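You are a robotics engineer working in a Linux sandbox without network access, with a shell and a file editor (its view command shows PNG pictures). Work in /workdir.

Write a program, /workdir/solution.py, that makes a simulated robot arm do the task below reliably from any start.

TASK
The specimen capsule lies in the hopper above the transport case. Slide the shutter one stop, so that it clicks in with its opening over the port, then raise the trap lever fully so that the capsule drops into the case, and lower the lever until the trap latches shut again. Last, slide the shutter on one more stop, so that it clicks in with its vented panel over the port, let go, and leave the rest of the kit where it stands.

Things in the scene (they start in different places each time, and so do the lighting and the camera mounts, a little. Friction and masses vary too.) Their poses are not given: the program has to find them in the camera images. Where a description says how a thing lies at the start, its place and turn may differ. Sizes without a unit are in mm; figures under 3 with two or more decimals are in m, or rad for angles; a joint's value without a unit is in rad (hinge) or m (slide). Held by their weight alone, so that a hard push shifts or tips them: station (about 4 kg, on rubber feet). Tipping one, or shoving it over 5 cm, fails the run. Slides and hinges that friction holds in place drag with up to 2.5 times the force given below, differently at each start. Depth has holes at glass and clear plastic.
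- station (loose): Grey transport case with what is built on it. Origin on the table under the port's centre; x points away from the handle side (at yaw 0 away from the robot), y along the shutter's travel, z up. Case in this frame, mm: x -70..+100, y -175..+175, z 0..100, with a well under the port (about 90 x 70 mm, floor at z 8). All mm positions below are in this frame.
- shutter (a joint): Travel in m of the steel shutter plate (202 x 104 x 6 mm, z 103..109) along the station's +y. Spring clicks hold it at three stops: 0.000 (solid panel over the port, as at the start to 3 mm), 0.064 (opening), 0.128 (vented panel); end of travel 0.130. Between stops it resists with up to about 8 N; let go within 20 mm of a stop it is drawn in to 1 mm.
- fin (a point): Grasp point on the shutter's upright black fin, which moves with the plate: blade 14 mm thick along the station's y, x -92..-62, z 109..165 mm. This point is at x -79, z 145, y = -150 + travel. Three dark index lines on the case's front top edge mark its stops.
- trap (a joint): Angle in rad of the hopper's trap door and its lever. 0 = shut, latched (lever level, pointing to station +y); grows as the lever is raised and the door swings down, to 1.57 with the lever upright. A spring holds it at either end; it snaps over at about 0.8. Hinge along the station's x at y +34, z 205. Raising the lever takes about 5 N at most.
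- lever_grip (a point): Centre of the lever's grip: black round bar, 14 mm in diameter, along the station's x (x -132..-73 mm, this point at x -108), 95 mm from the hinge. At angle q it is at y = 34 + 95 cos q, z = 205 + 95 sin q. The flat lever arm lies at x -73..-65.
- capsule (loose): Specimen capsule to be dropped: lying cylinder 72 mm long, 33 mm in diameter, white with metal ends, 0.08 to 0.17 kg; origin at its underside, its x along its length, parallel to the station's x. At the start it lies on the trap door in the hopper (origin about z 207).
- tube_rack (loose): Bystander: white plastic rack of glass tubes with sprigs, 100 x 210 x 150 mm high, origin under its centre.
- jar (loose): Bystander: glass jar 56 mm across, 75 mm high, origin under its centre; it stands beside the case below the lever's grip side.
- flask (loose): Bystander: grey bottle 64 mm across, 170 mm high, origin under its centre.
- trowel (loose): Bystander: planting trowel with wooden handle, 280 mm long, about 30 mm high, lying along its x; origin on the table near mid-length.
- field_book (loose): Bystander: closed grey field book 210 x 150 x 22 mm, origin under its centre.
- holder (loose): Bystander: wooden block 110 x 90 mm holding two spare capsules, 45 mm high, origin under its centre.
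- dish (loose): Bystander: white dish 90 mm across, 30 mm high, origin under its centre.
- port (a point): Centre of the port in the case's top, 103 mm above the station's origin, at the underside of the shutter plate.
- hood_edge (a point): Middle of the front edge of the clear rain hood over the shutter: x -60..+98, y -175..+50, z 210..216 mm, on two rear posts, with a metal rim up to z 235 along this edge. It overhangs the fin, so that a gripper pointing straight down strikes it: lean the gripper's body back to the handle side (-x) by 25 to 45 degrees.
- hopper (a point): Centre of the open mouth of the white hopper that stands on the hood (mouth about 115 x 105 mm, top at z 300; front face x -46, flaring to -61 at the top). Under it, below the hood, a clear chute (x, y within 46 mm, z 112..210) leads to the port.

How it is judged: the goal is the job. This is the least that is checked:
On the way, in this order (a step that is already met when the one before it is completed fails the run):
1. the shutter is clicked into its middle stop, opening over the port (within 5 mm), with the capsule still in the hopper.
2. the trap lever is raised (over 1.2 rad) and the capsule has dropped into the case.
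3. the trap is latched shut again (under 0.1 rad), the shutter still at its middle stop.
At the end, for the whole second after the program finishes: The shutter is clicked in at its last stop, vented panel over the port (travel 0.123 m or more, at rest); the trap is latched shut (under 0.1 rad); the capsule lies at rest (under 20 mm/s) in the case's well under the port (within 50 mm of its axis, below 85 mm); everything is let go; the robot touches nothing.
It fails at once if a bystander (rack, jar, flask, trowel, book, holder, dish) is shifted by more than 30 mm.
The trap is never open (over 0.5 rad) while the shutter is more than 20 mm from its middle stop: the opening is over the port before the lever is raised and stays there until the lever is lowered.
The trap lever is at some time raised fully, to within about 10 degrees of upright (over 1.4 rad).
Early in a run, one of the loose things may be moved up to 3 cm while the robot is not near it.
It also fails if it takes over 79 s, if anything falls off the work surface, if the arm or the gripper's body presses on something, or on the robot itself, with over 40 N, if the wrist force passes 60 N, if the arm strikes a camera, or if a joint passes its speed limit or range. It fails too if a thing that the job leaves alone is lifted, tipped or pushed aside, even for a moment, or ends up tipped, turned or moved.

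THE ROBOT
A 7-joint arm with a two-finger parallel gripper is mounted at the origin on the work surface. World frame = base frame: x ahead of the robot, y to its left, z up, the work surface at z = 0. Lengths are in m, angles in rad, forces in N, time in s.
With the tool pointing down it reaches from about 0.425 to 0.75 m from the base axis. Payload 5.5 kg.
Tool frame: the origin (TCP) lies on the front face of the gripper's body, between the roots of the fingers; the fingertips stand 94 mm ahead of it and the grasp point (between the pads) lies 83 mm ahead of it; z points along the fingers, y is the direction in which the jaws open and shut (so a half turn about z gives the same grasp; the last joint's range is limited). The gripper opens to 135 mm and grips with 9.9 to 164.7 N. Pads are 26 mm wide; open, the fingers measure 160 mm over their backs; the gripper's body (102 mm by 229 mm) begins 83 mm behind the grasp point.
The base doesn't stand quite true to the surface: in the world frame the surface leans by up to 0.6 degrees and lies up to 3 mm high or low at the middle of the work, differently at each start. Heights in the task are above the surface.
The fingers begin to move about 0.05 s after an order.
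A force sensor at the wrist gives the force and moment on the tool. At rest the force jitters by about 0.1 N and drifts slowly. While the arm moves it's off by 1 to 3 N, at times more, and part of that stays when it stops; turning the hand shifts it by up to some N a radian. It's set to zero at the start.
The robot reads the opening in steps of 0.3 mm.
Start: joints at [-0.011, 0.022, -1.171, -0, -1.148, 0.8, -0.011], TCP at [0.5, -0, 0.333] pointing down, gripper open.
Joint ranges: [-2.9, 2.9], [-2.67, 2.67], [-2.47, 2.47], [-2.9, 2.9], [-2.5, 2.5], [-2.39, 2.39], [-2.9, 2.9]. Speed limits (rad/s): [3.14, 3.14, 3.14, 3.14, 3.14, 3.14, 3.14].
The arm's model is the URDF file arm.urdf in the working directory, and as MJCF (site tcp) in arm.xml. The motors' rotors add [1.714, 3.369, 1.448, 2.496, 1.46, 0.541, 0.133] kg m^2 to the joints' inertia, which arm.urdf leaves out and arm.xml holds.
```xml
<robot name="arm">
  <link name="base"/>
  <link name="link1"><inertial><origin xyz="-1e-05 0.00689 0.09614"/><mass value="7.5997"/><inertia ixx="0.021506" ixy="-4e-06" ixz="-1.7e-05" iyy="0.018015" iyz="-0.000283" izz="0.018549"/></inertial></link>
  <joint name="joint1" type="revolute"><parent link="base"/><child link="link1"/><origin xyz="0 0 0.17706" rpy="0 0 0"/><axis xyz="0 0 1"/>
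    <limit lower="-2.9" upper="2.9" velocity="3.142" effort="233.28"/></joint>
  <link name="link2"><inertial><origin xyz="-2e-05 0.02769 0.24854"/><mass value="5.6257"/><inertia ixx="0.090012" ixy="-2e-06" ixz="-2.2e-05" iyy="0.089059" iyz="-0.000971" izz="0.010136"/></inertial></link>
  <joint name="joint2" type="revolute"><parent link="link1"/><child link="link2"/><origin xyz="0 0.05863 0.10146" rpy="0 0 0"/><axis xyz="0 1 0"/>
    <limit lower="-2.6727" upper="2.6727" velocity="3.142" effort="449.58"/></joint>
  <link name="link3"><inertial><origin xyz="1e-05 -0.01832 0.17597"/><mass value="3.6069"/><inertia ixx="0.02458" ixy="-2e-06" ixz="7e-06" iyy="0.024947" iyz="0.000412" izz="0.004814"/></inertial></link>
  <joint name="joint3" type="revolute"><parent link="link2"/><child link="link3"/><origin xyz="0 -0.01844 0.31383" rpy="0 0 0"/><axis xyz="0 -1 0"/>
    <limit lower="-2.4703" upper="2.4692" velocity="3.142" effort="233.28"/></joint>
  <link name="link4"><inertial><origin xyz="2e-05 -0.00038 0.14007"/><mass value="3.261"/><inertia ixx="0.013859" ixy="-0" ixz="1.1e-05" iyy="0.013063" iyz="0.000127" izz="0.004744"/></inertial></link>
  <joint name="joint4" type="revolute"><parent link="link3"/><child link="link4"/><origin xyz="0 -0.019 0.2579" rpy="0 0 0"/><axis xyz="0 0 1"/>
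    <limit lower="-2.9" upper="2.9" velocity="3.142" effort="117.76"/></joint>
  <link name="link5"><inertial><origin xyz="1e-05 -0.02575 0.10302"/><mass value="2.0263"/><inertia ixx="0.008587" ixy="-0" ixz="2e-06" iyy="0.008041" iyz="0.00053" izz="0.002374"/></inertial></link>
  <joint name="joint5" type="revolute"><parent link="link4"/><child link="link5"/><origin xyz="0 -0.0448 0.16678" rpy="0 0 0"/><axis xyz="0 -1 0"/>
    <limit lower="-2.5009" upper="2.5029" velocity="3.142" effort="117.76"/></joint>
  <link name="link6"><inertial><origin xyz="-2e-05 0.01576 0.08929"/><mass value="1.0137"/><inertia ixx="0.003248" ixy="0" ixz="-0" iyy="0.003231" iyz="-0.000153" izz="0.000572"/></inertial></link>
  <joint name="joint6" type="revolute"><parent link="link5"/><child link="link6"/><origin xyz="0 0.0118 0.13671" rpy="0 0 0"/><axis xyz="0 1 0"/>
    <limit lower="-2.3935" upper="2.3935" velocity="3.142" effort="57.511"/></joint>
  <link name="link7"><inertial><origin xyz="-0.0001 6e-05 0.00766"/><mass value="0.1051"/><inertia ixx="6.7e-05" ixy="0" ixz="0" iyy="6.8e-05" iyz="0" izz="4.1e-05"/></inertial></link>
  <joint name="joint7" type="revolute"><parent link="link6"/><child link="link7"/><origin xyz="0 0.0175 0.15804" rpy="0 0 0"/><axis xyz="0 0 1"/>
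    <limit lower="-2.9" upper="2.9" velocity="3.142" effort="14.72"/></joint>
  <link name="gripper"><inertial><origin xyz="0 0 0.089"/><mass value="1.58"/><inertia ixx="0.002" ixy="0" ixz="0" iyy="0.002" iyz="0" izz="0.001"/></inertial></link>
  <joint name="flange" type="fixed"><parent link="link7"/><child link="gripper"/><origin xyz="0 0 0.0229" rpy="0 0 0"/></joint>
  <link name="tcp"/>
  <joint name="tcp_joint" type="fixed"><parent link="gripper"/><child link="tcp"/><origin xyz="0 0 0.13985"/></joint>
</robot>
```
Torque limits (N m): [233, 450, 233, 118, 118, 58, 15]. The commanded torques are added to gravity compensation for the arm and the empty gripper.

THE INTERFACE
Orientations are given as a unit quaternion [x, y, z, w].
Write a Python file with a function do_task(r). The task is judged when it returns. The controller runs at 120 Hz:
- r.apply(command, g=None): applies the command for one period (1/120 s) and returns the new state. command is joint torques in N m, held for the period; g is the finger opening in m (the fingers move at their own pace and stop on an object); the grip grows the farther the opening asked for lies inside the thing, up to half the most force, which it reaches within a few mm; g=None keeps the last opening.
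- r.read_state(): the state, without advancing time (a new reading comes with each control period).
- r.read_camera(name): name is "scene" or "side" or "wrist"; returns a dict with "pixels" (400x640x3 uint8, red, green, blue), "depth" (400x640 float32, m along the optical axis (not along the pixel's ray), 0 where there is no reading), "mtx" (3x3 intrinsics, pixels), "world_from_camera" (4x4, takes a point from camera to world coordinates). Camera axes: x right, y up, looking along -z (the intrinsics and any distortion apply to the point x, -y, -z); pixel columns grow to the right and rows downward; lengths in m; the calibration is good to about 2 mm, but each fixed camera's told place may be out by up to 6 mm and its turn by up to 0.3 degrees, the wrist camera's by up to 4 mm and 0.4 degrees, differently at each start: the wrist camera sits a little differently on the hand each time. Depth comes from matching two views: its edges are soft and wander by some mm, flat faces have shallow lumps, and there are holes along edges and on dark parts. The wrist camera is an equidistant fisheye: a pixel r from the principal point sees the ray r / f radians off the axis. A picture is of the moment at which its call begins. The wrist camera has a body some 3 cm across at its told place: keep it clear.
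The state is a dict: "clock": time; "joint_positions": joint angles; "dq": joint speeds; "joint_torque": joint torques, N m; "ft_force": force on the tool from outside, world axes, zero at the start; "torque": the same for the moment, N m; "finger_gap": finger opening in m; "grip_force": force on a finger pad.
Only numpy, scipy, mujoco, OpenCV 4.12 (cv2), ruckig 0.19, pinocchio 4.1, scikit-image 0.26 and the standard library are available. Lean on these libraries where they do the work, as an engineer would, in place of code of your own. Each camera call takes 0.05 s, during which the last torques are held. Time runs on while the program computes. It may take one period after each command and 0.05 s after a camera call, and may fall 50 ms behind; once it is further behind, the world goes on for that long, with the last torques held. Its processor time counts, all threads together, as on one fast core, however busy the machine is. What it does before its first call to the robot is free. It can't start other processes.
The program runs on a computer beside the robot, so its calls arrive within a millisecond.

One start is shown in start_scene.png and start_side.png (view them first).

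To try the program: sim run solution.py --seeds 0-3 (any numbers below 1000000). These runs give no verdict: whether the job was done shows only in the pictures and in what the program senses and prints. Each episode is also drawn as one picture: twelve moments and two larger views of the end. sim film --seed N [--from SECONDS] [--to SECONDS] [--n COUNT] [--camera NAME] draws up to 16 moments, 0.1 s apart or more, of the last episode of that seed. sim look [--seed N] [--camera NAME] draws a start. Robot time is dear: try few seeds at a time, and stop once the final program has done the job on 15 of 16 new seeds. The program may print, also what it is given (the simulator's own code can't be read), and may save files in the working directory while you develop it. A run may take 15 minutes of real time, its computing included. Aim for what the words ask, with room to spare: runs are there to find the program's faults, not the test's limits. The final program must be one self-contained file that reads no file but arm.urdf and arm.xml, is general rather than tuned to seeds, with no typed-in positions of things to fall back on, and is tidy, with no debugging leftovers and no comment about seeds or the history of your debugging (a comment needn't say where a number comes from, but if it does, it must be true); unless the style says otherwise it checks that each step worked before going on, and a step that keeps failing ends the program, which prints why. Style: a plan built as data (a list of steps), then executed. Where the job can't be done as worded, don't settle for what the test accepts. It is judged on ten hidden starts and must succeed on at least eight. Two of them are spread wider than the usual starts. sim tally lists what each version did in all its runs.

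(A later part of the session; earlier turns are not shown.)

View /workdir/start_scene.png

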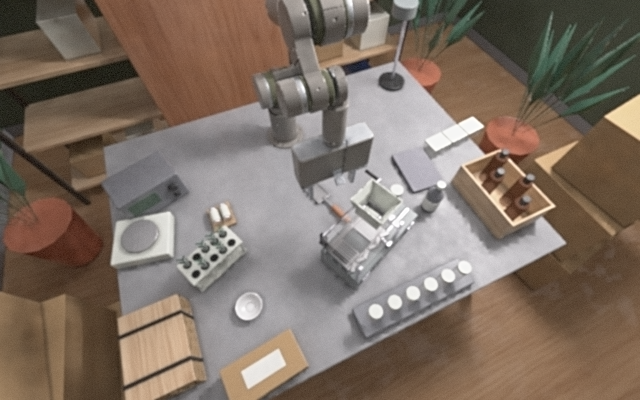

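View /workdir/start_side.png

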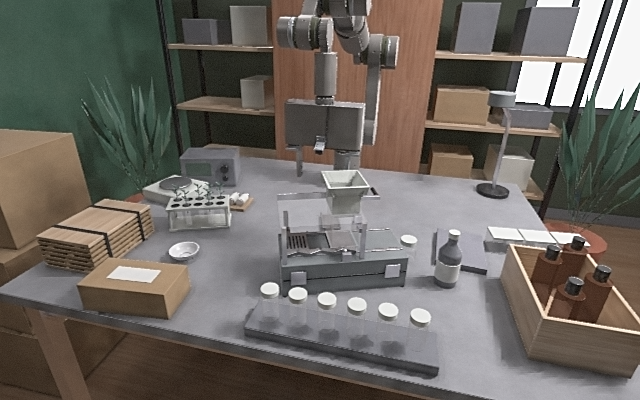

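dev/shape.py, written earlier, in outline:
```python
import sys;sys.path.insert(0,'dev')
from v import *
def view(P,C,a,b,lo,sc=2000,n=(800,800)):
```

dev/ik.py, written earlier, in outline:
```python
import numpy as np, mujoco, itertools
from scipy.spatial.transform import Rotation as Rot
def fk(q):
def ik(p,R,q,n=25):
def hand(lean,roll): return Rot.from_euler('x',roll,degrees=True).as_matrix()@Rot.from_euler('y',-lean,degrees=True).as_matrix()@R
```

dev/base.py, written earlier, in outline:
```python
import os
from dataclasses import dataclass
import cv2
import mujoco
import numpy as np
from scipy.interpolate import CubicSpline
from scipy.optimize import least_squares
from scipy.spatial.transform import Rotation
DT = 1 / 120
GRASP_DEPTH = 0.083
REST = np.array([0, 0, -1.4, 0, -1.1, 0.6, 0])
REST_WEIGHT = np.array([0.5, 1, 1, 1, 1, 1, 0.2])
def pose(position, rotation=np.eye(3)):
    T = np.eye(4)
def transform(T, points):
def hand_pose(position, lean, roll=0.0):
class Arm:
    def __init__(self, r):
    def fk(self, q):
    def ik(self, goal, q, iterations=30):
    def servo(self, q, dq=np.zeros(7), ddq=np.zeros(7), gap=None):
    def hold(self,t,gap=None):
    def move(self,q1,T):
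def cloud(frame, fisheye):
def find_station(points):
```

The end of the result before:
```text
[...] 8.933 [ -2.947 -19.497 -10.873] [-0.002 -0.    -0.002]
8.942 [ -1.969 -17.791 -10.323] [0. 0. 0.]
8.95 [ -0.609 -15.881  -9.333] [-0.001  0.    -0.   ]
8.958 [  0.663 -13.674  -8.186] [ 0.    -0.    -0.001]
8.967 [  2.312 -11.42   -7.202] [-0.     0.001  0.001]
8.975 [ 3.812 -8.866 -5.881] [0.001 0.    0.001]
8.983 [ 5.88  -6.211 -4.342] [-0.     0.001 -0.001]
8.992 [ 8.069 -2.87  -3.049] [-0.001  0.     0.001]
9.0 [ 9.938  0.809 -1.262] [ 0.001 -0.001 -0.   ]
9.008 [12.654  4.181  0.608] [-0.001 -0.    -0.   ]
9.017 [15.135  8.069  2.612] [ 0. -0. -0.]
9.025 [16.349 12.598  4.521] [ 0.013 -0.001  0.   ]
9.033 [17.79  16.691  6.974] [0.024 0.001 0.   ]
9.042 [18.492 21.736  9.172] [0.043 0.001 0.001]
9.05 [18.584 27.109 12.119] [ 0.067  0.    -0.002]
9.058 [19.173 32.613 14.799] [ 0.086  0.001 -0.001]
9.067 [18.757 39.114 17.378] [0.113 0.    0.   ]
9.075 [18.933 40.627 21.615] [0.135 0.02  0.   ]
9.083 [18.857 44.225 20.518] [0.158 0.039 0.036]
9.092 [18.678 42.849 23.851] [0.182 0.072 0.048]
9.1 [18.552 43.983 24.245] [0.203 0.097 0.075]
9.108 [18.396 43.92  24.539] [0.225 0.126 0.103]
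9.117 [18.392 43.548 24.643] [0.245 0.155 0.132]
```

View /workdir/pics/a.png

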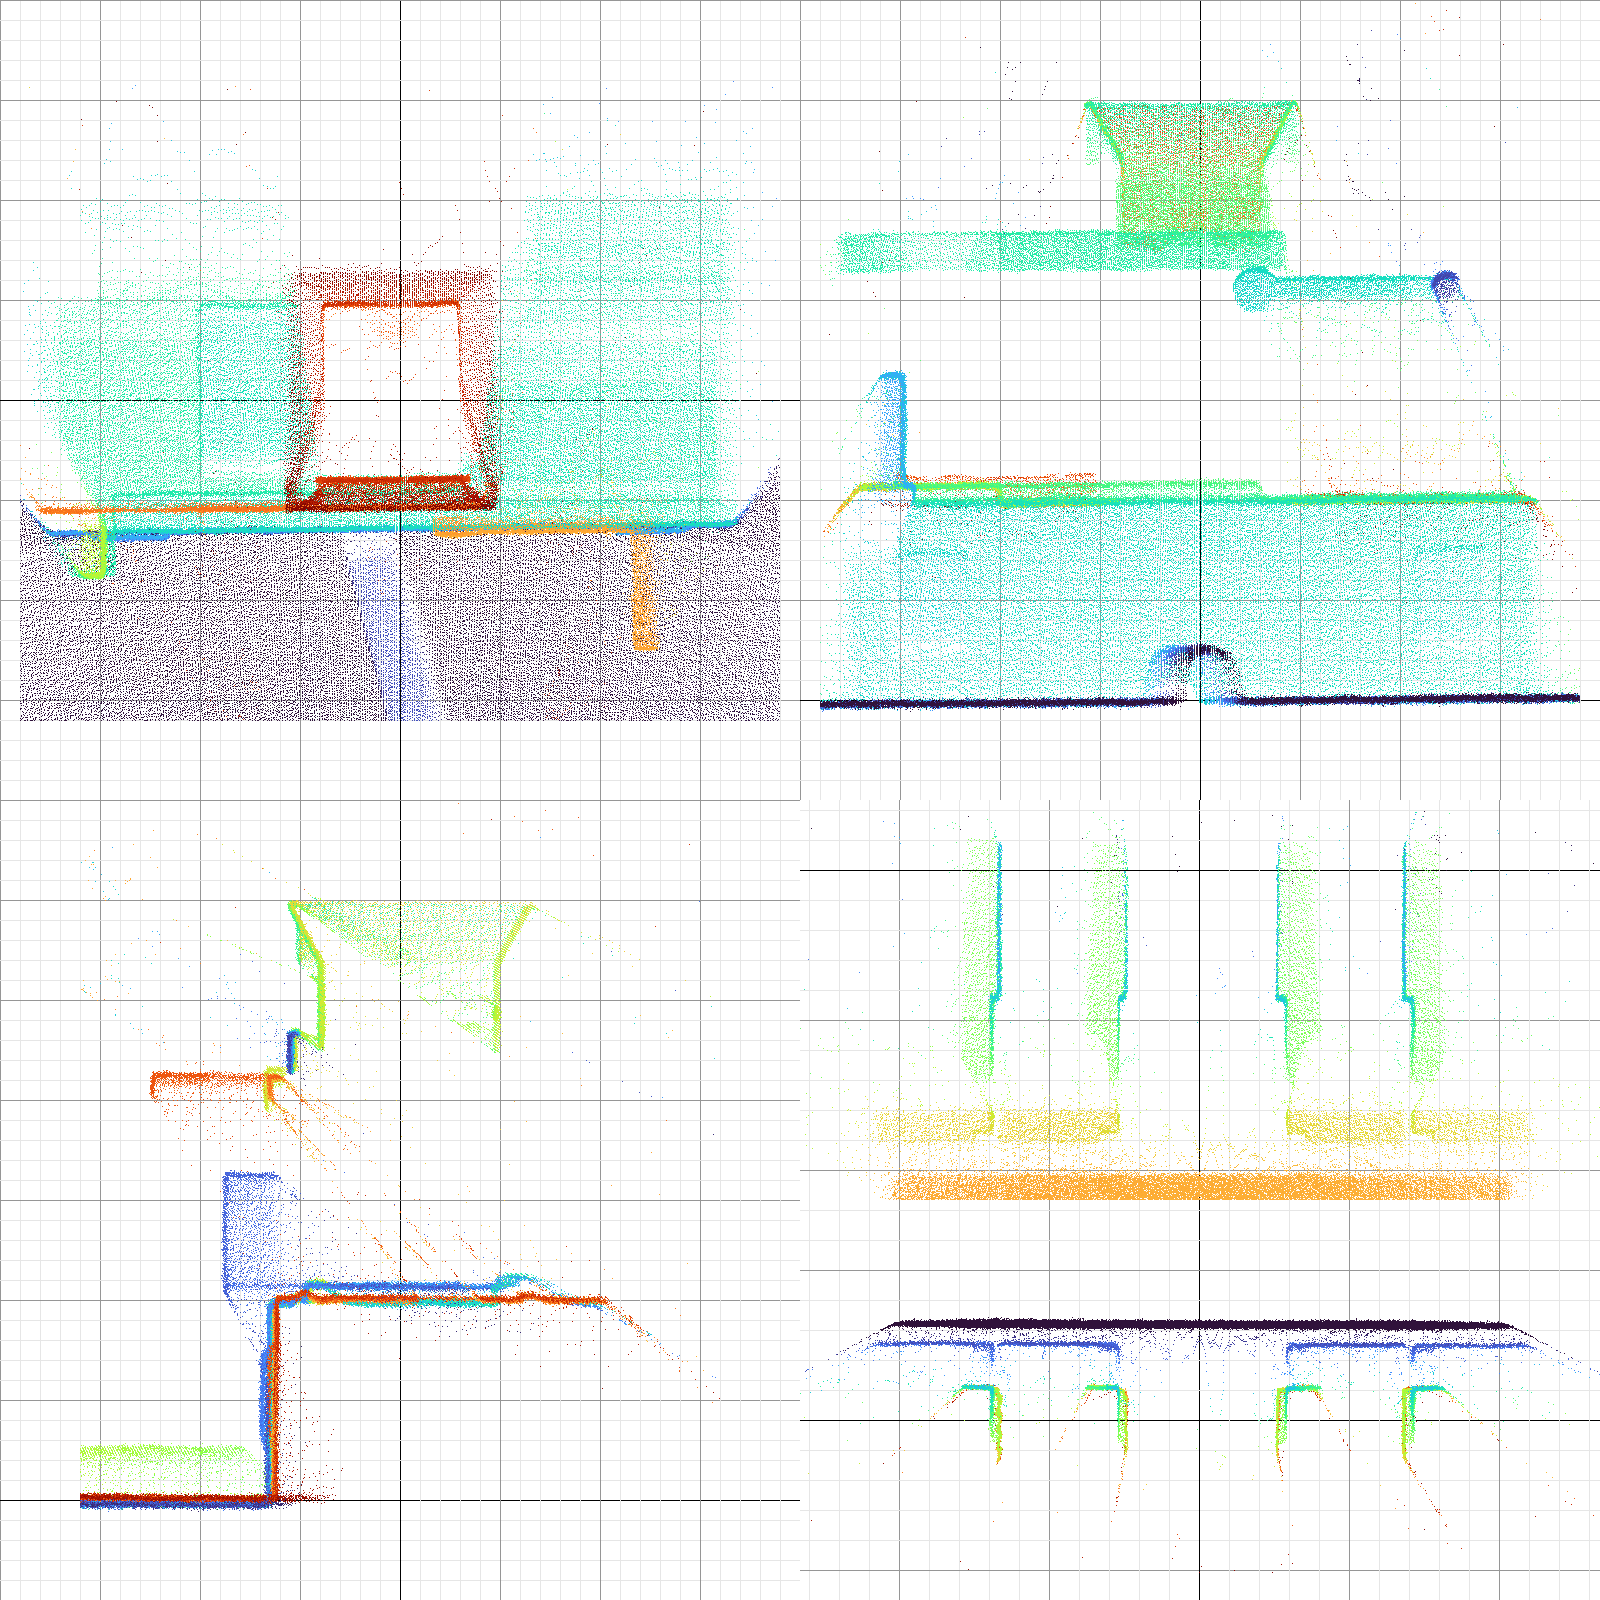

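```bash
cd /workdir; cat > dev/s2.py <<'E'
import sys;sys.path.insert(0,'dev')
from shape import *
from ik import fk
import base
B=[];ims=[]
for f in sorted(glob.glob('data/p*')):
    o=pickle.load(open(f,'rb'));p,R,_=fk(o['s']['joint_positions'])
    P,ok=cloud(o['wrist'],True);h=(P[ok]-p)@R;h=h[(h[:,2]<.02)&(abs(h[:,0])<.025)&(abs(h[:,1])<.09)&(h[:,2]>-.065)]
    r=[]
    for s in(-1,1):
        g=h[h[:,1]*s>0];pad=g[(g[:,2]>-.035)&(g[:,2]<0)&(abs(g[:,0])<.006)&(abs(abs(g[:,1])-.0675)<.008)];y=np.median(pad[:,1])
        side=g[(g[:,2]>-.05)&(g[:,2]<0)&((g[:,1]-y)*s>.004)&((g[:,1]-y)*s<.009)];x=np.median(side[:,0])
        tip=np.percentile(g[(abs(g[:,0]-x)<.002)&(abs(g[:,1]-y)<.012),2],99)
        r+=[len(pad),y*1e3,x*1e3,tip*1e3]
    print(np.round(r,1))
    for n in('scene','side'):
        P,ok=cloud(o[n],False);h=(P[ok]-p)@R;B.append(h[(abs(h[:,:2])<.15).all(1)&(h[:,2]<.01)&(h[:,2]>-.3)])
    S=base.find_station(np.vstack([base.cloud(o[n],False) for n in('scene','side')]))
    P=base.transform(np.linalg.inv(S),base.cloud(o['scene'],False));P=P[(abs(P[:,0])<.025)&(abs(P[:,1])<.016)];print('   hopper',np.histogram(P[:,2],np.arange(.19,.30,.01))[0])
B=np.vstack(B);cv2.imwrite('pics/a.png',np.hstack([view(B,col(B[:,1],-.12,.12),0,2,(-.2,-.35)),view(B,col(B[:,0],-.07,.07),1,2,(-.2,-.35))]))
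E
python dev/s2.py
```

View /workdir/pics/a.png

```text
(array([0.5 , 0.  , 0.25]), array([[-1.,  0.,  0.],
       [-0.,  1., -0.],
       [-0., -0., -1.]]))
[503.  -70.2  12.1   7.7 464.   65.4  12.3   7. ]
(np.float32(1690.0), array([0.66, 0.14]), np.float64(0.0))
   hopper [ 0  0  6 10 73  0  0  0  0  0]
[485.  -66.7  11.2   7.9 497.   68.4  10.8   7.5]
(np.float32(1432.0), array([ 0.63, -0.15]), np.float64(-0.6981317007977318))
   hopper [ 0  6 12 43 94  0  0  0  0  0]
[491.  -67.   14.2   6.4 510.   68.1  14.3   5.9]
(np.float32(1753.0), array([0.7 , 0.02]), np.float64(0.13962634015954636))
   hopper [ 0  2  7 12 84  2  0  0  0  0]
[476.  -66.   11.5   6.2 521.   69.   11.7   6. ]
(np.float32(1718.0), array([0.62, 0.07]), np.float64(-0.13962634015954636))
   hopper [ 0  0 22 12 25 88  1  0  0  0]
[432.  -66.4  16.7   9.9 500.   69.1  16.3   9.1]
(np.float32(1765.0), array([0.65, 0.06]), np.float64(0.0))
   hopper [ 0  0  7  8 49 30  0  0  0  0]
[509.  -66.9  14.4   9.3 516.   68.   14.9   9.8]
(np.float32(1560.0), array([0.63, 0.11]), np.float64(0.5585053606381855))
   hopper [ 0  0  0  7 10 44  3  0  0  0]
```

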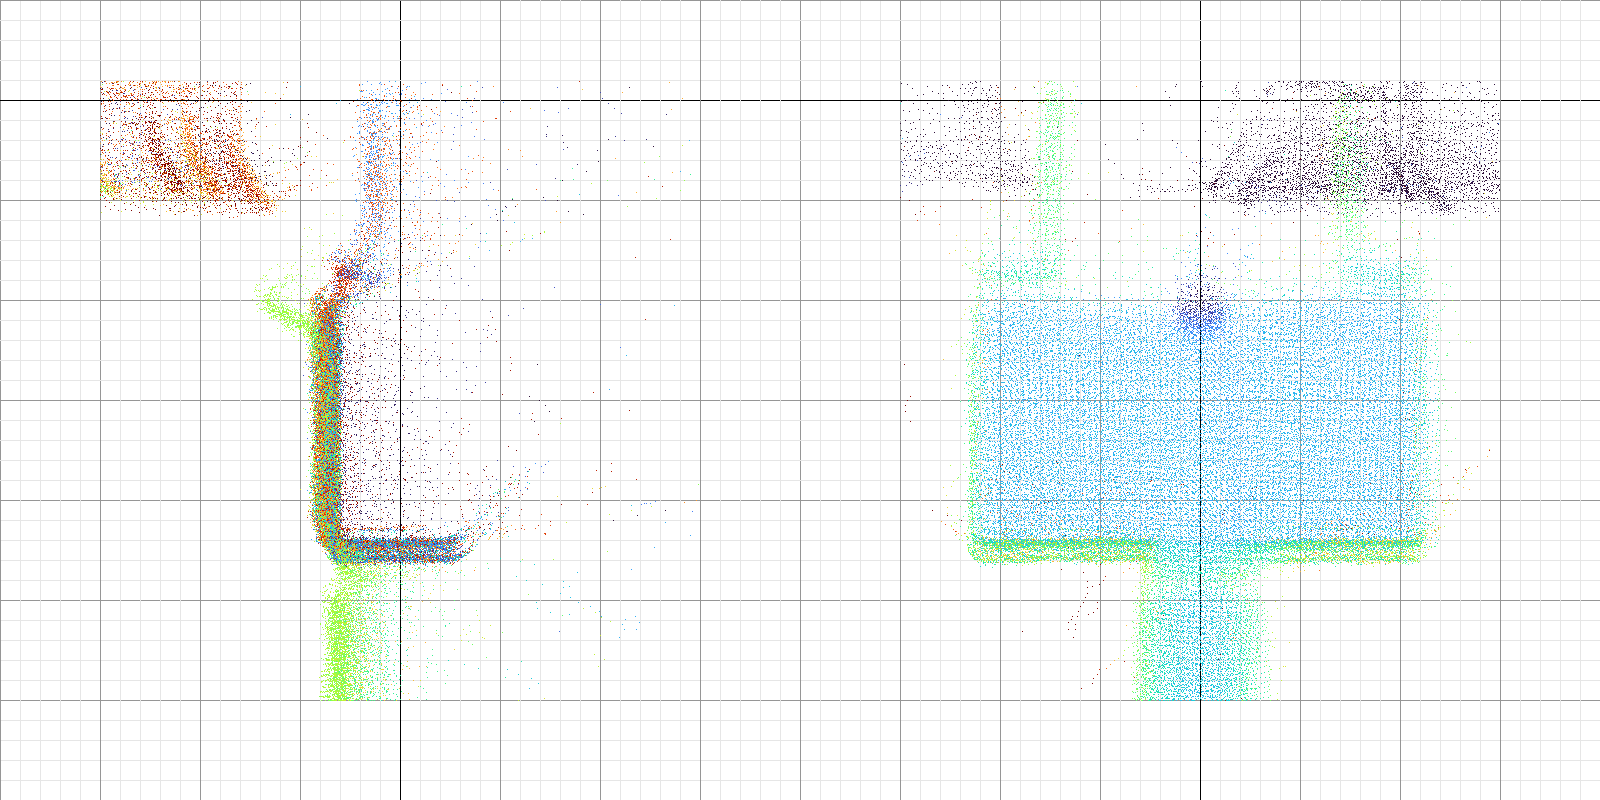

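```bash
cd /workdir; cat > solution.py <<'E'
"""Drop the specimen capsule into the transport case and close the case with the vented panel.

The fixed cameras find the station roughly; the wrist camera then fits a model of it (pose,
shutter travel, lever angle) before and after each manipulation. The shutter is pushed with its
fin loose between the jaws. The lever is gripped and the hand turns with it, yielding to the
wrist force so that the station is not dragged along. The job itself is the list PLAN at the end.
"""
import itertools
from dataclasses import dataclass
from typing import Callable

import cv2
import mujoco
import numpy as np
from scipy.interpolate import CubicSpline
from scipy.optimize import least_squares
from scipy.spatial.transform import Rotation, Slerp

cv2.setNumThreads(1)

# Robot (SI units throughout)
DT = 1 / 120
GRASP_DEPTH = 0.083
PAD_HALF_WIDTH = 0.013
SEEN_FINGERTIP = 0.008      # ahead of the grasp point, as the depth image rounds it off
DRY_FRICTION = np.array([11.4, 26.8, 11.7, 7.9, 5.2, 4.7, 0.92])
LOAD_FRICTION = np.array([0.0, 0.11, 0.10, 0.07, 0.06, 0.07, 0.0])
VISCOUS_FRICTION = np.array([5.7, 15.5, 6.3, 7.0, 4.0, 1.9, 0.5])
BANDWIDTH = 40.0
MAX_JOINT_SPEED = 1.3
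REST_POSTURE = np.array([0.0, 0.0, -1.4, 0.0, -1.1, 0.6, 0.0])
REST_WEIGHT = np.array([0.5, 1.0, 1.0, 1.0, 1.0, 1.0, 0.2])

# Station, in its own frame
FIN = np.array([-0.079, -0.150, 0.145])
OPENING_STOP, VENTED_STOP = 0.064, 0.128
HINGE = np.array([-0.108, 0.034, 0.205])
LEVER_LENGTH = 0.095
LEVER_SHUT, LEVER_UPRIGHT = 0.0, 1.57
HANDLE_THICKNESS = 0.014

# Handling
OVERVIEW, OVERVIEW_LEAN = np.array([-0.18, 0.0, 0.35]), np.radians(25)
FIN_LEAN = np.radians(37)
STANDOFF = 0.065
OPEN_GAP, LOOSE_GAP = 0.056, 0.021
GRIP_FORCE = 20.0
FREE_FORCE_LIMIT, WORK_FORCE_LIMIT = 12.0, 30.0
ATTEMPTS = 3
LAST_ATTEMPT_TIME = 68.0


class StepFailed(Exception):
    """A step could not be carried out, or its check did not hold."""


def require(condition, complaint):
    if not condition:
        raise StepFailed(complaint)


# ---------------------------------------------------------------- geometry

def pose(position, rotation=np.eye(3)):
    T = np.eye(4)
    T[:3, :3], T[:3, 3] = rotation, position
    return T


def to_outer(T, points):
    return points @ T[:3, :3].T + T[:3, 3]


def to_inner(T, points):
    return (points - T[:3, 3]) @ T[:3, :3]


def within(points, low, high):
    return points[((points > low) & (points < high)).all(axis=1)]


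def hand_pose(position, lean, roll=0.0):
    """Grasp frame in the station's frame: body leaning to -x, then rolled about x."""
    return pose(position, Rotation.from_euler("yx", [-lean, roll]).as_matrix() @ np.diag([-1, 1, -1]))


def backed_off(T):
    return T @ pose([0, 0, -STANDOFF])


def fin_pose(travel):
    return hand_pose(FIN + [0, travel, 0], FIN_LEAN)


def grip_centre(angle):
    return HINGE + LEVER_LENGTH * np.array([0, np.cos(angle), np.sin(angle)])


@dataclass
class LeverGrasp:
    """How the hand holds the lever. With follow < 1 the round bar turns a little in the pads."""
    lean: float
    first_roll: float
    follow: float

    def at(self, angle):
        return hand_pose(grip_centre(angle), self.lean, self.first_roll + self.follow * angle)


# ---------------------------------------------------------------- arm

class Arm:
    """Kinematics and torque control; poses are those of the grasp point, in the world."""

    def __init__(self, robot):
        self.robot = robot
        self.model = mujoco.MjModel.from_xml_path("arm.xml")
        self.data = mujoco.MjData(self.model)
        self.state = robot.read_state()
        self.q = np.array(self.state["joint_positions"])
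        self.force_zero = np.zeros(3)
        self.force = np.zeros(3)

    def fk(self, q):
        """Pose and Jacobian."""
        m, d = self.model, self.data
        d.qpos[:] = q
        mujoco.mj_kinematics(m, d)
        mujoco.mj_comPos(m, d)
        R = d.site("tcp").xmat.reshape(3, 3)
        point = d.site("tcp").xpos + GRASP_DEPTH * R[:, 2]
        J = np.zeros((6, 7))
        mujoco.mj_jac(m, d, J[:3], J[3:], point, m.body("gripper").id)
        return pose(point, R), J

    def hand(self):
        return self.fk(self.state["joint_positions"])[0]

    def ik(self, goal, q, iterations, settle):
        """Joint angles near q, drawn towards the rest posture, or None if out of reach."""
        for left in range(iterations, 0, -1):
            T, J = self.fk(q)
            turn = cv2.Rodrigues(goal[:3, :3] @ T[:3, :3].T)[0].ravel()
            error = np.r_[goal[:3, 3] - T[:3, 3], turn]
            pull = settle * REST_WEIGHT * (REST_POSTURE - q) * (left > 2)
            step = pull + J.T @ np.linalg.solve(J @ J.T + 1e-5 * np.eye(6), error - J @ pull)
            q = q + step / max(1.0, np.abs(step).max() / 0.3)
        inside = (np.abs(q) < self.model.jnt_range[:, 1] - 0.05).all()
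        return q if inside and np.linalg.norm(error) < 1e-3 else None

    def comfort(self, goal):
        """At most 1; falls to 0 at singular postures, joint limits and the edge of the reach."""
        q = self.ik(goal, self.q, 14, 0.4)
        if q is None:
            return 0.0
        dexterity = np.linalg.svd(self.fk(q)[1], compute_uv=False)[-1]
        margin = (self.model.jnt_range[:, 1] - np.abs(q)).min()
        return min(1.0, dexterity / 0.16, margin / 0.45)

    def servo(self, q, dq=np.zeros(7), ddq=np.zeros(7), gap=None):
        """One period of computed-torque tracking with friction compensation."""
        m, d = self.model, self.data
        error = q - self.state["joint_positions"]
        d.qpos[:], d.qvel[:] = self.state["joint_positions"], 0
        mujoco.mj_forward(m, d)
        gravity = d.qfrc_bias.copy()
        d.qvel[:] = dq
        mujoco.mj_forward(m, d)
        torque = np.zeros(7)
        mujoco.mj_mulM(m, d, torque, ddq + BANDWIDTH**2 * error + 1.6 * BANDWIDTH * (dq - self.state["dq"]))
        dry = DRY_FRICTION + LOAD_FRICTION * np.abs(gravity)
        torque += d.qfrc_bias - gravity + VISCOUS_FRICTION * dq + dry * np.tanh((dq + 10 * error) / 0.005)
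        self.q = q
        self.state = self.robot.apply(np.clip(torque, -TORQUE_LIMIT, TORQUE_LIMIT), gap)
        self.force += 0.4 * (self.state["ft_force"] - self.force_zero - self.force)

    def hold(self, seconds, gap=None):
        for _ in range(round(seconds / DT)):
            self.servo(self.q, gap=gap)

    def park(self):
        """Leave the arm to its joint friction, so that it stays put while the program computes."""
        self.state = self.robot.apply(np.zeros(7))

    def tare(self):
        self.hold(0.1)
        self.force_zero = self.force_zero + self.force
        self.force = np.zeros(3)

    def set_gap(self, gap):
        for _ in range(round(2.0 / DT)):
            self.servo(self.q, gap=gap)
            if abs(self.state["finger_gap"] - gap) < 0.002:
                return
        raise StepFailed(f"the fingers did not reach an opening of {gap * 1000:.0f} mm")

    def give_way(self, along):
        """Velocity yielding to the wrist force; along the unit vector only if the force is high."""
        working = (self.force @ along) * along
        velocity = np.zeros(3)
        for force, tolerated in ((working, 9.0), (self.force - working, 1.5)):
            size = np.linalg.norm(force)
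            if size > tolerated:
                velocity += force / size * min((size - tolerated) / 700.0, 0.02)
        return velocity

    def grip(self):
        """Close slowly on a handle while yielding to it; returns how far the hand gave way."""
        T, J = self.fk(self.q)
        to_joints = np.linalg.pinv(J)[:, :3]
        for gap in np.arange(self.state["finger_gap"], HANDLE_THICKNESS / 2, -0.008 * DT):
            dq = to_joints @ self.give_way(np.zeros(3))
            self.servo(self.q + dq * DT, dq, gap=gap)
            if self.state["grip_force"] > GRIP_FORCE and self.state["finger_gap"] < HANDLE_THICKNESS + 0.002:
                break
        return self.fk(self.q)[0][:3, 3] - T[:3, 3]

    def line_to(self, goal):
        start = self.fk(self.q)[0]
        turn = Rotation.from_matrix([start[:3, :3], goal[:3, :3]])
        shift = goal[:3, 3] - start[:3, 3]
        count = 3 + int(np.linalg.norm(shift) / 0.025 + (turn[1] * turn[0].inv()).magnitude() / 0.12)
        shares = np.linspace(0, 1, count + 1)[1:]
        return [pose(start[:3, 3] + s * shift, R) for s, R in zip(shares, Slerp([0, 1], turn)(shares).as_matrix())]

    def follow(self, poses, seconds, force_limit=FREE_FORCE_LIMIT, compliant=False, gap=None):
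        """Move through evenly spaced poses from rest to rest; returns how far the hand gave way."""
        self.park()
        knots = [self.q]
        for goal in poses:
            knots.append(self.ik(goal, knots[-1], 6, 0.05))
            require(knots[-1] is not None, "the path is out of the arm's reach")
        path = CubicSpline(np.linspace(0, 1, len(knots)), knots)
        steepest = np.abs(path(np.linspace(0, 1, 50), 1)).max()
        periods = int(max(seconds, 1.875 * steepest / MAX_JOINT_SPEED) / DT)
        u, duration = np.arange(1, periods + 1)[:, None] / periods, periods * DT
        s = (10 * u**3 - 15 * u**4 + 6 * u**5).ravel()
        ds, dds = 30 * u**2 * (1 - u)**2 / duration, 60 * u * (1 - u) * (1 - 2 * u) / duration**2
        slopes = path(s, 1)
        offset = np.zeros(3)
        self.state = self.robot.read_state()
        for q, slope, dq, ddq in zip(path(s), slopes, slopes * ds, slopes * dds + path(s, 2) * ds**2):
            if compliant:
                J = self.fk(q)[1]
                heading = J[:3] @ slope
                velocity = self.give_way(heading / np.linalg.norm(heading))
                offset += velocity * DT
                to_joints = np.linalg.pinv(J)[:, :3]
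                q, dq = q + to_joints @ offset, dq + to_joints @ velocity
            self.servo(q, dq, ddq, gap)
            felt = np.linalg.norm(self.force)
            if felt > force_limit:
                self.hold(0.2)
                raise StepFailed(f"the hand met a resistance of {felt:.0f} N")
        return offset

    def move_to(self, goal, seconds, **options):
        self.follow(self.line_to(goal), seconds, **options)

    def photograph(self, camera):
        """World points seen by a camera, without the smeared ones along depth edges."""
        self.park()
        frame = self.robot.read_camera(camera)
        return depth_points(frame, fisheye=camera == "wrist")


# ---------------------------------------------------------------- vision

def depth_points(frame, fisheye):
    depth, K = frame["depth"], frame["mtx"]
    jump = cv2.morphologyEx(depth, cv2.MORPH_GRADIENT, np.ones((3, 3), np.uint8))
    v, u = np.nonzero((depth > 0) & (jump < 0.05 * depth))
    x, y, z = (u - K[0, 2]) / K[0, 0], (v - K[1, 2]) / K[1, 1], depth[v, u]
    if fisheye:
        angle = np.hypot(x, y) + 1e-9
        stretch = np.tan(angle) / angle
        x, y = x * stretch, y * stretch
    return to_outer(frame["world_from_camera"], np.c_[x * z, -y * z, -z])


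def wrist_camera_error(points, gap):
    """How far the fingers appear from their true place, from points in the grasp frame."""
    errors = []
    for side in (-1, 1):
        finger = within(points * [1, side, 1], [-0.025, gap / 2 - 0.008, -0.035], [0.025, gap / 2 + 0.02, 0.02])
        pad = within(finger, [-0.006, 0, -1], [0.006, gap / 2 + 0.008, 0])
        require(len(pad) > 30, "the wrist camera does not see the finger pads")
        y = np.median(pad[:, 1])
        flank = within(finger, [0, y + 0.004, -1], [1, y + 0.009, 0])
        require(len(flank) > 30, "the wrist camera does not see the fingers' flanks")
        x = np.median(flank[:, 0])
        tip = np.percentile(within(finger, [x - 0.002, 0, -1], [x + 0.002, y + 0.012, 1])[:, 2], 99)
        errors.append([x - PAD_HALF_WIDTH, side * (y - gap / 2), tip - SEEN_FINGERTIP])
    return np.mean(errors, axis=0)


def rough_station_pose(points):
    """Match the outlines of the case's top and the hopper's mouth to a plan view of the points."""
    cell, corner, size = 0.006, np.array([0.25, -0.6]), (130, 200)

    def layer(low, high):
        p = points[(points[:, 2] > low) & (points[:, 2] < high)]
        i, j = within(np.rint((p[:, :2] - corner) / cell).astype(int), -1, size).T
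        grid = np.zeros(size, np.float32)
        grid[i, j] = 1
        return grid

    case, hopper = layer(0.085, 0.12) - layer(-0.015, 0.015), layer(0.26, 0.31)
    gx, gy = (np.indices((71, 71)) - 35) * cell
    matches = []
    for yaw in np.radians(np.arange(-84, 85, 6)):
        x, y = gx * np.cos(yaw) + gy * np.sin(yaw), gy * np.cos(yaw) - gx * np.sin(yaw)
        on_case = np.float32((abs(x - 0.015) < 0.085) & (abs(y) < 0.175))
        on_hopper = np.float32((abs(x) < 0.061) & (abs(y) < 0.055))
        score = cv2.filter2D(case, -1, on_case) + 2 * cv2.filter2D(hopper, -1, on_hopper)
        matches.append((score.max(), yaw, np.unravel_index(score.argmax(), size)))
    score, yaw, index = max(matches)
    require(score > 500, "the fixed cameras do not see the station")
    return pose([*(corner + cell * np.array(index)), 0], Rotation.from_euler("z", yaw).as_matrix())


def box_distance(points, low, high):
    excess = np.maximum(np.array(low) - points, points - np.array(high))
    return np.linalg.norm(np.maximum(excess, 0), axis=1) + np.minimum(excess.max(axis=1), 0)


def rod_distance(points, centre, radius, x_low, x_high):
    radial = np.hypot(points[:, 1] - centre[1], points[:, 2] - centre[2])
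    return box_distance(np.c_[points[:, 0], radial], (x_low, -1), (x_high, radius))


# Signed distance to each visible part, given points in the station's frame, travel and angle.
PARTS = {
    "table": lambda p, travel, angle: p[:, 2],
    "case": lambda p, travel, angle: box_distance(p, (-0.070, -0.175, -0.1), (0.100, 0.175, 0.100)),
    "rim": lambda p, travel, angle: box_distance(p, (-0.060, -0.175, 0.214), (-0.054, 0.050, 0.235)),
    "hopper": lambda p, travel, angle: box_distance(p, (-0.046, -0.038, 0.216), (0.046, 0.038, 0.268)),
    "plate": lambda p, travel, angle: box_distance(p, (-0.052, -0.175, 0.09), (0.052, 0.032 + travel, 0.109)),
    "fin": lambda p, travel, angle: box_distance(p - [0, travel, 0], (-0.092, -0.157, 0.109), (-0.062, -0.143, 0.165)),
    "grip": lambda p, travel, angle: rod_distance(p, grip_centre(angle), HANDLE_THICKNESS / 2, -0.132, -0.073),
}
FIXED_PARTS = ("table", "case", "rim", "hopper")


@dataclass
class Station:
    frame: np.ndarray
    travel: float = 0.0
    angle: float = 0.0

    def nudged(self, x):
        step = pose(x[:3], Rotation.from_rotvec(x[3:6]).as_matrix())
        return Station(self.frame @ step, self.travel + x[6], self.angle + x[7])

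    def distance(self, part, points):
        return PARTS[part](to_inner(self.frame, points), self.travel, self.angle)


def align(station, points, parts, gate, per_part):
    """One round of model fitting: give each point to its nearest part, then fit robustly."""
    distances = np.abs([station.distance(part, points) for part in parts])
    nearest, close = distances.argmin(axis=0), distances.min(axis=0) < gate
    groups = {part: points[close & (nearest == i)] for i, part in enumerate(parts)}
    samples = {part: p[::1 + len(p) // per_part] for part, p in groups.items()}

    def residuals(x):
        trial = station.nudged(x)
        return np.concatenate([trial.distance(part, p) for part, p in samples.items()] + [0.01 * x])

    fit = least_squares(residuals, np.zeros(8), loss="soft_l1", f_scale=gate / 4,
                        x_scale=[1, 1, 1, 5, 5, 5, 1, 10], max_nfev=4)
    return station.nudged(fit.x), {part: len(p) for part, p in groups.items()}


def fit_station(points, guess, gates):
    """Fit the station's pose, shutter travel and lever angle to wrist camera points."""
    points = to_outer(guess.frame, within(to_inner(guess.frame, points), [-0.18, -0.22, -0.02], [0.08, 0.22, 0.33]))
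    points = np.vstack([points[points[:, 2] < 0.115][::8], points[points[:, 2] >= 0.115]])
    station = guess
    for gate in gates:
        station, _ = align(station, points[::3], FIXED_PARTS, gate, 150)

    local = to_inner(station.frame, points)
    fin = within(local, [-0.100, -0.20, 0.125], [-0.078, 0.03, 0.170])
    ahead = within(local, [-0.140, -0.03, 0.18], [-0.085, 0.18, 0.33]) - HINGE
    grip = ahead[abs(np.hypot(ahead[:, 1], ahead[:, 2]) - LEVER_LENGTH) < 0.035]
    require(len(fin) > 30, "the wrist camera does not see the fin")
    require(len(grip) > 30, "the wrist camera does not see the lever's grip")
    station = Station(station.frame, np.median(fin[:, 1]) - FIN[1], np.median(np.arctan2(grip[:, 2], grip[:, 1])))

    for gate in (0.02, 0.008, 0.004, 0.003):
        station, support = align(station, points, list(PARTS), gate, 200)
    require(support["case"] > 200 and min(support["fin"], support["grip"]) > 30,
            "the station's model does not fit the wrist camera's view")
    return station


# ---------------------------------------------------------------- actions and checks

class Job:
    """What is known of the station, and the actions and checks that the plan is made of."""

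    def __init__(self, robot):
        self.arm = Arm(robot)
        self.camera_error = np.zeros(3)
        self.station = None
        self.lever_grasp = None
        self.full_hopper_count = 0
        self.at_handle = False
        self.holding_lever = False

    def move_to(self, local_pose, seconds, **options):
        self.arm.move_to(self.station.frame @ local_pose, seconds, **options)

    def survey(self, gates=(0.04, 0.02, 0.01)):
        """Refit the station from where the hand is; returns how far it seems to have moved."""
        self.arm.hold(0.1)
        points = self.arm.photograph("wrist")
        hand = self.arm.hand()
        points = to_inner(hand, points) - self.camera_error
        before = self.station
        self.station = fit_station(to_outer(hand, points[points[:, 2] > 0.02]), before, gates)
        return np.linalg.norm(self.station.frame[:3, 3] - before.frame[:3, 3])

    def count_capsule_points(self):
        local = to_inner(self.station.frame, self.arm.photograph("scene"))
        return len(within(local, [-0.027, -0.018, 0.222], [0.027, 0.018, 0.255]))

    def let_go(self):
        """Open the fingers and back off from whichever handle they are at."""
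        if self.at_handle:
            self.arm.set_gap(OPEN_GAP)
            self.holding_lever = False
            self.arm.move_to(backed_off(self.arm.hand()), 0.9, force_limit=WORK_FORCE_LIMIT)
            self.at_handle = False
            self.arm.tare()

    def stand_back(self):
        self.let_go()
        self.move_to(hand_pose(OVERVIEW, OVERVIEW_LEAN), 1.2, gap=OPEN_GAP)
        self.survey()

    def reach_for(self, handle_pose):
        """Hover before a handle until the station is seen to stay put, then straddle the handle."""
        for seconds in (1.3, 0.6, 0.6):
            self.move_to(backed_off(handle_pose()), seconds)
            if self.survey() < 0.006:
                break
        else:
            raise StepFailed("the station does not stay in place")
        self.arm.tare()
        self.at_handle = True
        self.move_to(handle_pose(), 1.1)
        self.arm.tare()

    def choose_lever_grasp(self):
        """The grasp that keeps the arm comfortable at both ends of the swing, with least slip."""
        self.arm.park()
        known = {}

        def comfort(grasp, angle):
            key = (grasp.lean, angle, round(grasp.first_roll + grasp.follow * angle, 2))
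            if key not in known:
                known[key] = self.arm.comfort(self.station.frame @ grasp.at(angle))
            return known[key]

        def merit(grasp):
            return min(comfort(grasp, LEVER_SHUT), comfort(grasp, LEVER_UPRIGHT)) - 0.7 * (1 - grasp.follow)

        options = itertools.product(np.radians([22, 32]), np.radians([-35, -20, -5]), (1, 5 / 6, 2 / 3, 1 / 2))
        return max((LeverGrasp(*option) for option in options), key=merit)

    # Actions

    def find_station(self):
        arm = self.arm
        if self.station is None:
            points = arm.photograph("wrist")
            self.camera_error = wrist_camera_error(to_inner(arm.hand(), points), arm.state["finger_gap"])
            arm.move_to(pose([0, 0, 0.12]) @ arm.hand(), 0.9)
        points = np.vstack([arm.photograph("scene"), arm.photograph("side")])
        self.station = Station(rough_station_pose(points))
        self.stand_back()
        self.full_hopper_count = self.count_capsule_points()

    def slide_shutter(self, stop):
        if abs(self.station.travel - stop) > 0.005:
            require(self.station.angle < 0.1, "the trap is open, so the shutter must stay")
            self.reach_for(lambda: fin_pose(self.station.travel))
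            self.arm.set_gap(LOOSE_GAP)
            self.move_to(fin_pose(stop), 2.0, force_limit=WORK_FORCE_LIMIT)
            self.arm.hold(0.2)
            self.stand_back()

    def swing_lever(self, angle):
        arm = self.arm
        if not self.holding_lever:
            self.check_shutter(OPENING_STOP)
            self.lever_grasp = self.choose_lever_grasp()
            self.reach_for(lambda: self.lever_grasp.at(self.station.angle))
            arm.set_gap(LOOSE_GAP)
            self.station.frame[:3, 3] += arm.grip()
            self.holding_lever = True
            self.check_grip()
        angles = np.linspace(self.station.angle, angle, 15)[1:]
        arc = [self.station.frame @ self.lever_grasp.at(a) for a in angles]
        self.station.frame[:3, 3] += arm.follow(arc, 4.0, WORK_FORCE_LIMIT, compliant=True)
        self.station.angle = angle

    def raise_lever(self):
        self.swing_lever(LEVER_UPRIGHT)
        self.arm.hold(1.2)

    def lower_lever(self):
        self.swing_lever(LEVER_SHUT)
        self.stand_back()

    # Checks

    def check_grip(self):
        gap = self.arm.state["finger_gap"]
        require(abs(gap - HANDLE_THICKNESS) < 0.004 and self.arm.state["grip_force"] > 5,
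                "the lever's grip is not between the fingers")

    def check_capsule_seen(self):
        require(self.full_hopper_count >= 15, "no capsule is seen in the hopper")

    def check_shutter(self, stop):
        require(abs(self.station.travel - stop) <= 0.005,
                f"the shutter is at {self.station.travel * 1000:.0f} mm instead of {stop * 1000:.0f} mm")

    def check_capsule_dropped(self):
        self.check_grip()
        require(self.count_capsule_points() < 0.4 * self.full_hopper_count, "the capsule is still in the hopper")

    def check_trap_shut(self):
        require(self.station.angle < 0.07, f"the lever stands at {self.station.angle:.2f} rad")


# ---------------------------------------------------------------- plan

@dataclass
class Step:
    name: str
    action: Callable
    check: Callable
    args: tuple = ()


PLAN = [
    Step("find the station", Job.find_station, Job.check_capsule_seen),
    Step("slide the opening over the port", Job.slide_shutter, Job.check_shutter, (OPENING_STOP,)),
    Step("raise the lever and drop the capsule", Job.raise_lever, Job.check_capsule_dropped),
    Step("lower the lever until the trap latches", Job.lower_lever, Job.check_trap_shut),
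    Step("slide the vented panel over the port", Job.slide_shutter, Job.check_shutter, (VENTED_STOP,)),
]


def carry_out(job, step):
    """Try a step until its check holds; between tries, let go and look again."""
    for attempt in range(ATTEMPTS):
        try:
            if attempt and job.station is not None:
                job.stand_back()
            step.action(job, *step.args)
            step.check(job, *step.args)
            print(f"{job.arm.state['clock']:5.1f} s  done: {step.name}")
            return
        except StepFailed as failure:
            print(f"{job.arm.state['clock']:5.1f} s  could not {step.name}: {failure}")
            if attempt == ATTEMPTS - 1 or job.arm.state["clock"] > LAST_ATTEMPT_TIME:
                raise


def do_task(r):
    job = Job(r)
    try:
        for step in PLAN:
            carry_out(job, step)
    except StepFailed as failure:
        print(f"Giving up: {failure}")
        job.arm.hold(0.5, gap=OPEN_GAP)
    job.arm.park()
E
sed -i 's/^BANDWIDTH = 40.0/TORQUE_LIMIT = 0.6 * np.array([233, 450, 233, 118, 118, 58, 15])     # the rest is left for gravity\nBANDWIDTH = 40.0/' solution.py
cat > dev/t2.py <<'E'
import sys;sys.path.insert(0,'.')
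from solution import *
import pickle,glob,time
np.set_printoptions(precision=1,suppress=True,linewidth=200)
rng=np.random.default_rng(0)
for f in sorted(glob.glob('data/p*')):
    o=pickle.load(open(f,'rb'))
    class R:
        def read_state(s): return o['s']
    a=Arm(R());S=rough_station_pose(np.vstack([depth_points(o[n],False) for n in('scene','side')]))
    print(wrist_camera_error(to_inner(a.hand(),depth_points(o['wrist'],True)),.135)*1e3,S[:2,3]*1e3,np.degrees(np.arctan2(S[1,0],S[0,0])),len(within(to_inner(S,depth_points(o['scene'],False)), [-0.027, -0.018, 0.222], [0.027, 0.018, 0.255])))
for f in sorted(glob.glob('data/q*')):
    o=pickle.load(open(f,'rb'));ce=wrist_camera_error(to_inner(o['w'][0]['T'],depth_points(o['w'][0],True)),.135);print(ce*1e3)
    for k,w in enumerate(o['w']):
        P=to_inner(w['T'],depth_points(w,True))-ce;P=to_outer(w['T'],P[P[:,2]>.02])
        for x in [np.zeros(8)]+[np.r_[.038*np.cos(a),.038*np.sin(a),0,0,0,rng.uniform(-.1,.1),0,0] for a in np.arange(6)*1.05+k]*(k<4):
            t=time.process_time()
            try:
                s=fit_station(P,Station(o['S']).nudged(x),(.04,.02,.01));print(k,s.frame[:3,3]*1e3,Rotation.from_matrix(s.frame[:3,:3]).as_euler('xyz',True),'%.1f %.3f  t=%.2f'%(s.travel*1e3,s.angle,time.process_time()-t))
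            except StepFailed as e: print(k,x*1e3,e)
E
OMP_NUM_THREADS=1 OPENBLAS_NUM_THREADS=1 python dev/t2.py
```

```text
[-0.8 -2.4 -2.1] [664. 144.] 0.0 73
[-2.   0.8 -1.8] [ 628. -150.] -42.0 135
[ 1.2  0.5 -3.4] [706.  24.] 6.000000000000001 108
[-1.4  1.5 -3. ] [628.  66.] -6.000000000000001 96
[3.4 1.4 0.6] [646.  60.] 0.0 102
[ 1.7  0.6 -0.2] [640. 102.] 36.0 58
[-1.9  0.9 -0.8]
0 [ 627.6 -157.7   -2.3] [  0.6   0.2 -40.7] 0.2 -0.004  t=0.17
0 [ 627.4 -157.7   -2.4] [  0.5   0.2 -40.7] 0.4 -0.003  t=0.16
0 [ 627.4 -157.8   -2.5] [  0.5   0.2 -40.7] 0.3 -0.001  t=0.16
0 [ 628.  -157.2   -2.3] [  0.6   0.2 -40.7] 0.3 -0.009  t=0.15
0 [-38.   -0.3   0.    0.    0.  -96.7   0.    0. ] the wrist camera does not see the fin
0 [ 627.4 -157.5   -2.4] [  0.6   0.2 -40.7] 0.2 -0.005  t=0.17
0 [ 627.4 -157.6   -2.3] [  0.6   0.2 -40.7] 0.4 -0.005  t=0.16
1 [ 627.7 -157.8   -2.4] [  0.5   0.2 -40.7] 0.1 -0.002  t=0.18
1 [ 627.7 -157.7   -2.4] [  0.6   0.2 -40.7] 0.1 -0.002  t=0.17
1 [ 627.7 -157.9   -2.4] [  0.5   0.2 -40.7] 0.1 -0.002  t=0.17
1 [ 627.8 -157.6   -2.3] [  0.6   0.2 -40.7] -0.0 -0.003  t=0.18
1 [ 627.8 -157.7   -2.3] [  0.6   0.2 -40.7] 0.0 -0.003  t=0.18
1 [ 628.  -157.6   -2.3] [  0.6   0.2 -40.6] -0.1 -0.003  t=0.18
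1 [ 627.7 -157.7   -2.4] [  0.5   0.2 -40.7] 0.1 -0.001  t=0.17
2 [ 627.8 -158.2   -1.8] [  0.5   0.2 -40.7] -1.9 0.006  t=0.16
2 [ 626.5 -159.2   -1.1] [  0.7  -0.4 -41.8] 4.6 0.006  t=0.15
2 [-37.8   3.5   0.    0.    0.  -93.3   0.    0. ] the wrist camera does not see the fin
2 [ 627.7 -158.    -1.9] [  0.6   0.2 -40.7] 2.4 0.005  t=0.17
2 [ 627.8 -158.    -1.8] [  0.6   0.2 -40.7] -1.6 0.004  t=0.16
2 [ 627.2 -159.5   -0.9] [  0.7  -0.6 -41.7] -3.6 0.008  t=0.15
2 [ 627.2 -158.7   -0.8] [  0.7  -0.6 -41.4] -3.5 0.010  t=0.16
3 [ 629.  -155.8   -2.7] [  0.6   0.1 -40.7] -2.6 0.131  t=0.18
3 [ 629.4 -155.2   -2.6] [  0.6   0.1 -40.7] -3.3 0.130  t=0.18
3 [ 629.3 -155.5   -2.6] [  0.6   0.1 -40.7] -2.9 0.129  t=0.17
3 [ 629.  -155.6   -2.6] [  0.6   0.1 -40.7] -2.8 0.130  t=0.18
3 [ 628.2 -156.6   -2.6] [  0.5   0.1 -40.7] -1.5 0.134  t=0.15
3 [ 627.1 -158.    -2.8] [  0.5   0.1 -40.7] 0.1 -0.001  t=0.20
3 [ 629.4 -155.1   -2.7] [  0.6   0.1 -40.7] -3.4 0.129  t=0.22
4 [ 628.3 -157.3   -2. ] [  0.6   0.2 -40.6] 0.5 0.001  t=0.19
[-0.8 -2.3 -1.5]
0 [661.8 139.5  -3.2] [-0.2  0.4  4.3] -0.5 0.004  t=0.17
0 [661.7 139.6  -3.3] [-0.2  0.4  4.3] -0.7 0.005  t=0.16
0 [661.6 139.5  -3.4] [-0.2  0.4  4.3] -0.6 0.004  t=0.17
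0 [661.7 139.6  -3.4] [-0.2  0.4  4.2] -0.7 0.004  t=0.16
0 [661.8 139.5  -3.2] [-0.2  0.3  4.2] -0.5 0.003  t=0.18
0 [661.7 139.8  -3.3] [-0.1  0.4  4.3] -0.7 0.002  t=0.17
0 [661.8 139.6  -3.3] [-0.2  0.4  4.3] -0.6 0.004  t=0.19
1 [661.9 140.4  -3. ] [-0.2  0.3  4.4] -1.1 0.005  t=0.18
1 [661.7 140.1  -3.2] [-0.3  0.4  4.3] -1.1 0.008  t=0.17
1 [661.8 140.5  -3.1] [-0.2  0.4  4.4] -1.2 0.005  t=0.17
1 [661.8 140.4  -3.1] [-0.2  0.4  4.4] -1.2 0.006  t=0.17
1 [661.8 140.6  -3.1] [-0.2  0.4  4.4] -1.2 0.005  t=0.16
1 [661.9 139.1  -3.1] [-0.2  0.4  4.3] 0.1 0.001  t=0.13
1 [661.8 140.4  -3.1] [-0.2  0.4  4.4] -1.2 0.006  t=0.16
2 [661.5 140.7  -2.4] [-0.2 -0.6  3.8] -3.5 0.012  t=0.15
2 [652.6 147.7  -2.6] [-0.2 -0.4  8.1] -3.9 0.011  t=0.14
2 [-37.8   3.5   0.    0.    0.  -32.4   0.    0. ] the wrist camera does not see the fin
2 [661.4 138.8  -2.9] [-0.1  0.   2.9] -2.0 0.006  t=0.14
2 [661.6 140.8  -2.4] [-0.2 -0.7  3.8] 0.3 0.014  t=0.13
2 [661.9 141.   -2.3] [-0.2 -0.8  4. ] -3.2 0.016  t=0.13
2 [658.7 146.7  -0.5] [-0.2 -2.   7.1] -3.6 0.021  t=0.13
3 [661.1 144.4  -3.1] [-0.2  0.4  4.4] -6.0 0.133  t=0.15
3 [-37.6   5.4   0.    0.    0.  -83.2   0.    0. ] the wrist camera does not see the fin
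3 [661.2 144.5  -3. ] [-0.2  0.4  4.4] -6.2 0.131  t=0.15
3 [661.3 143.7  -3. ] [-0.2  0.4  4.4] -5.3 0.134  t=0.15
3 [661.  144.4  -3.1] [-0.2  0.4  4.3] -6.3 0.132  t=0.15
3 [661.2 143.7  -3.1] [-0.2  0.4  4.4] -5.4 0.135  t=0.15
3 [661.2 144.4  -3. ] [-0.2  0.4  4.3] -6.2 0.131  t=0.15
4 [661.9 139.8  -3.2] [-0.2  0.4  4.3] -0.4 0.003  t=0.17
```

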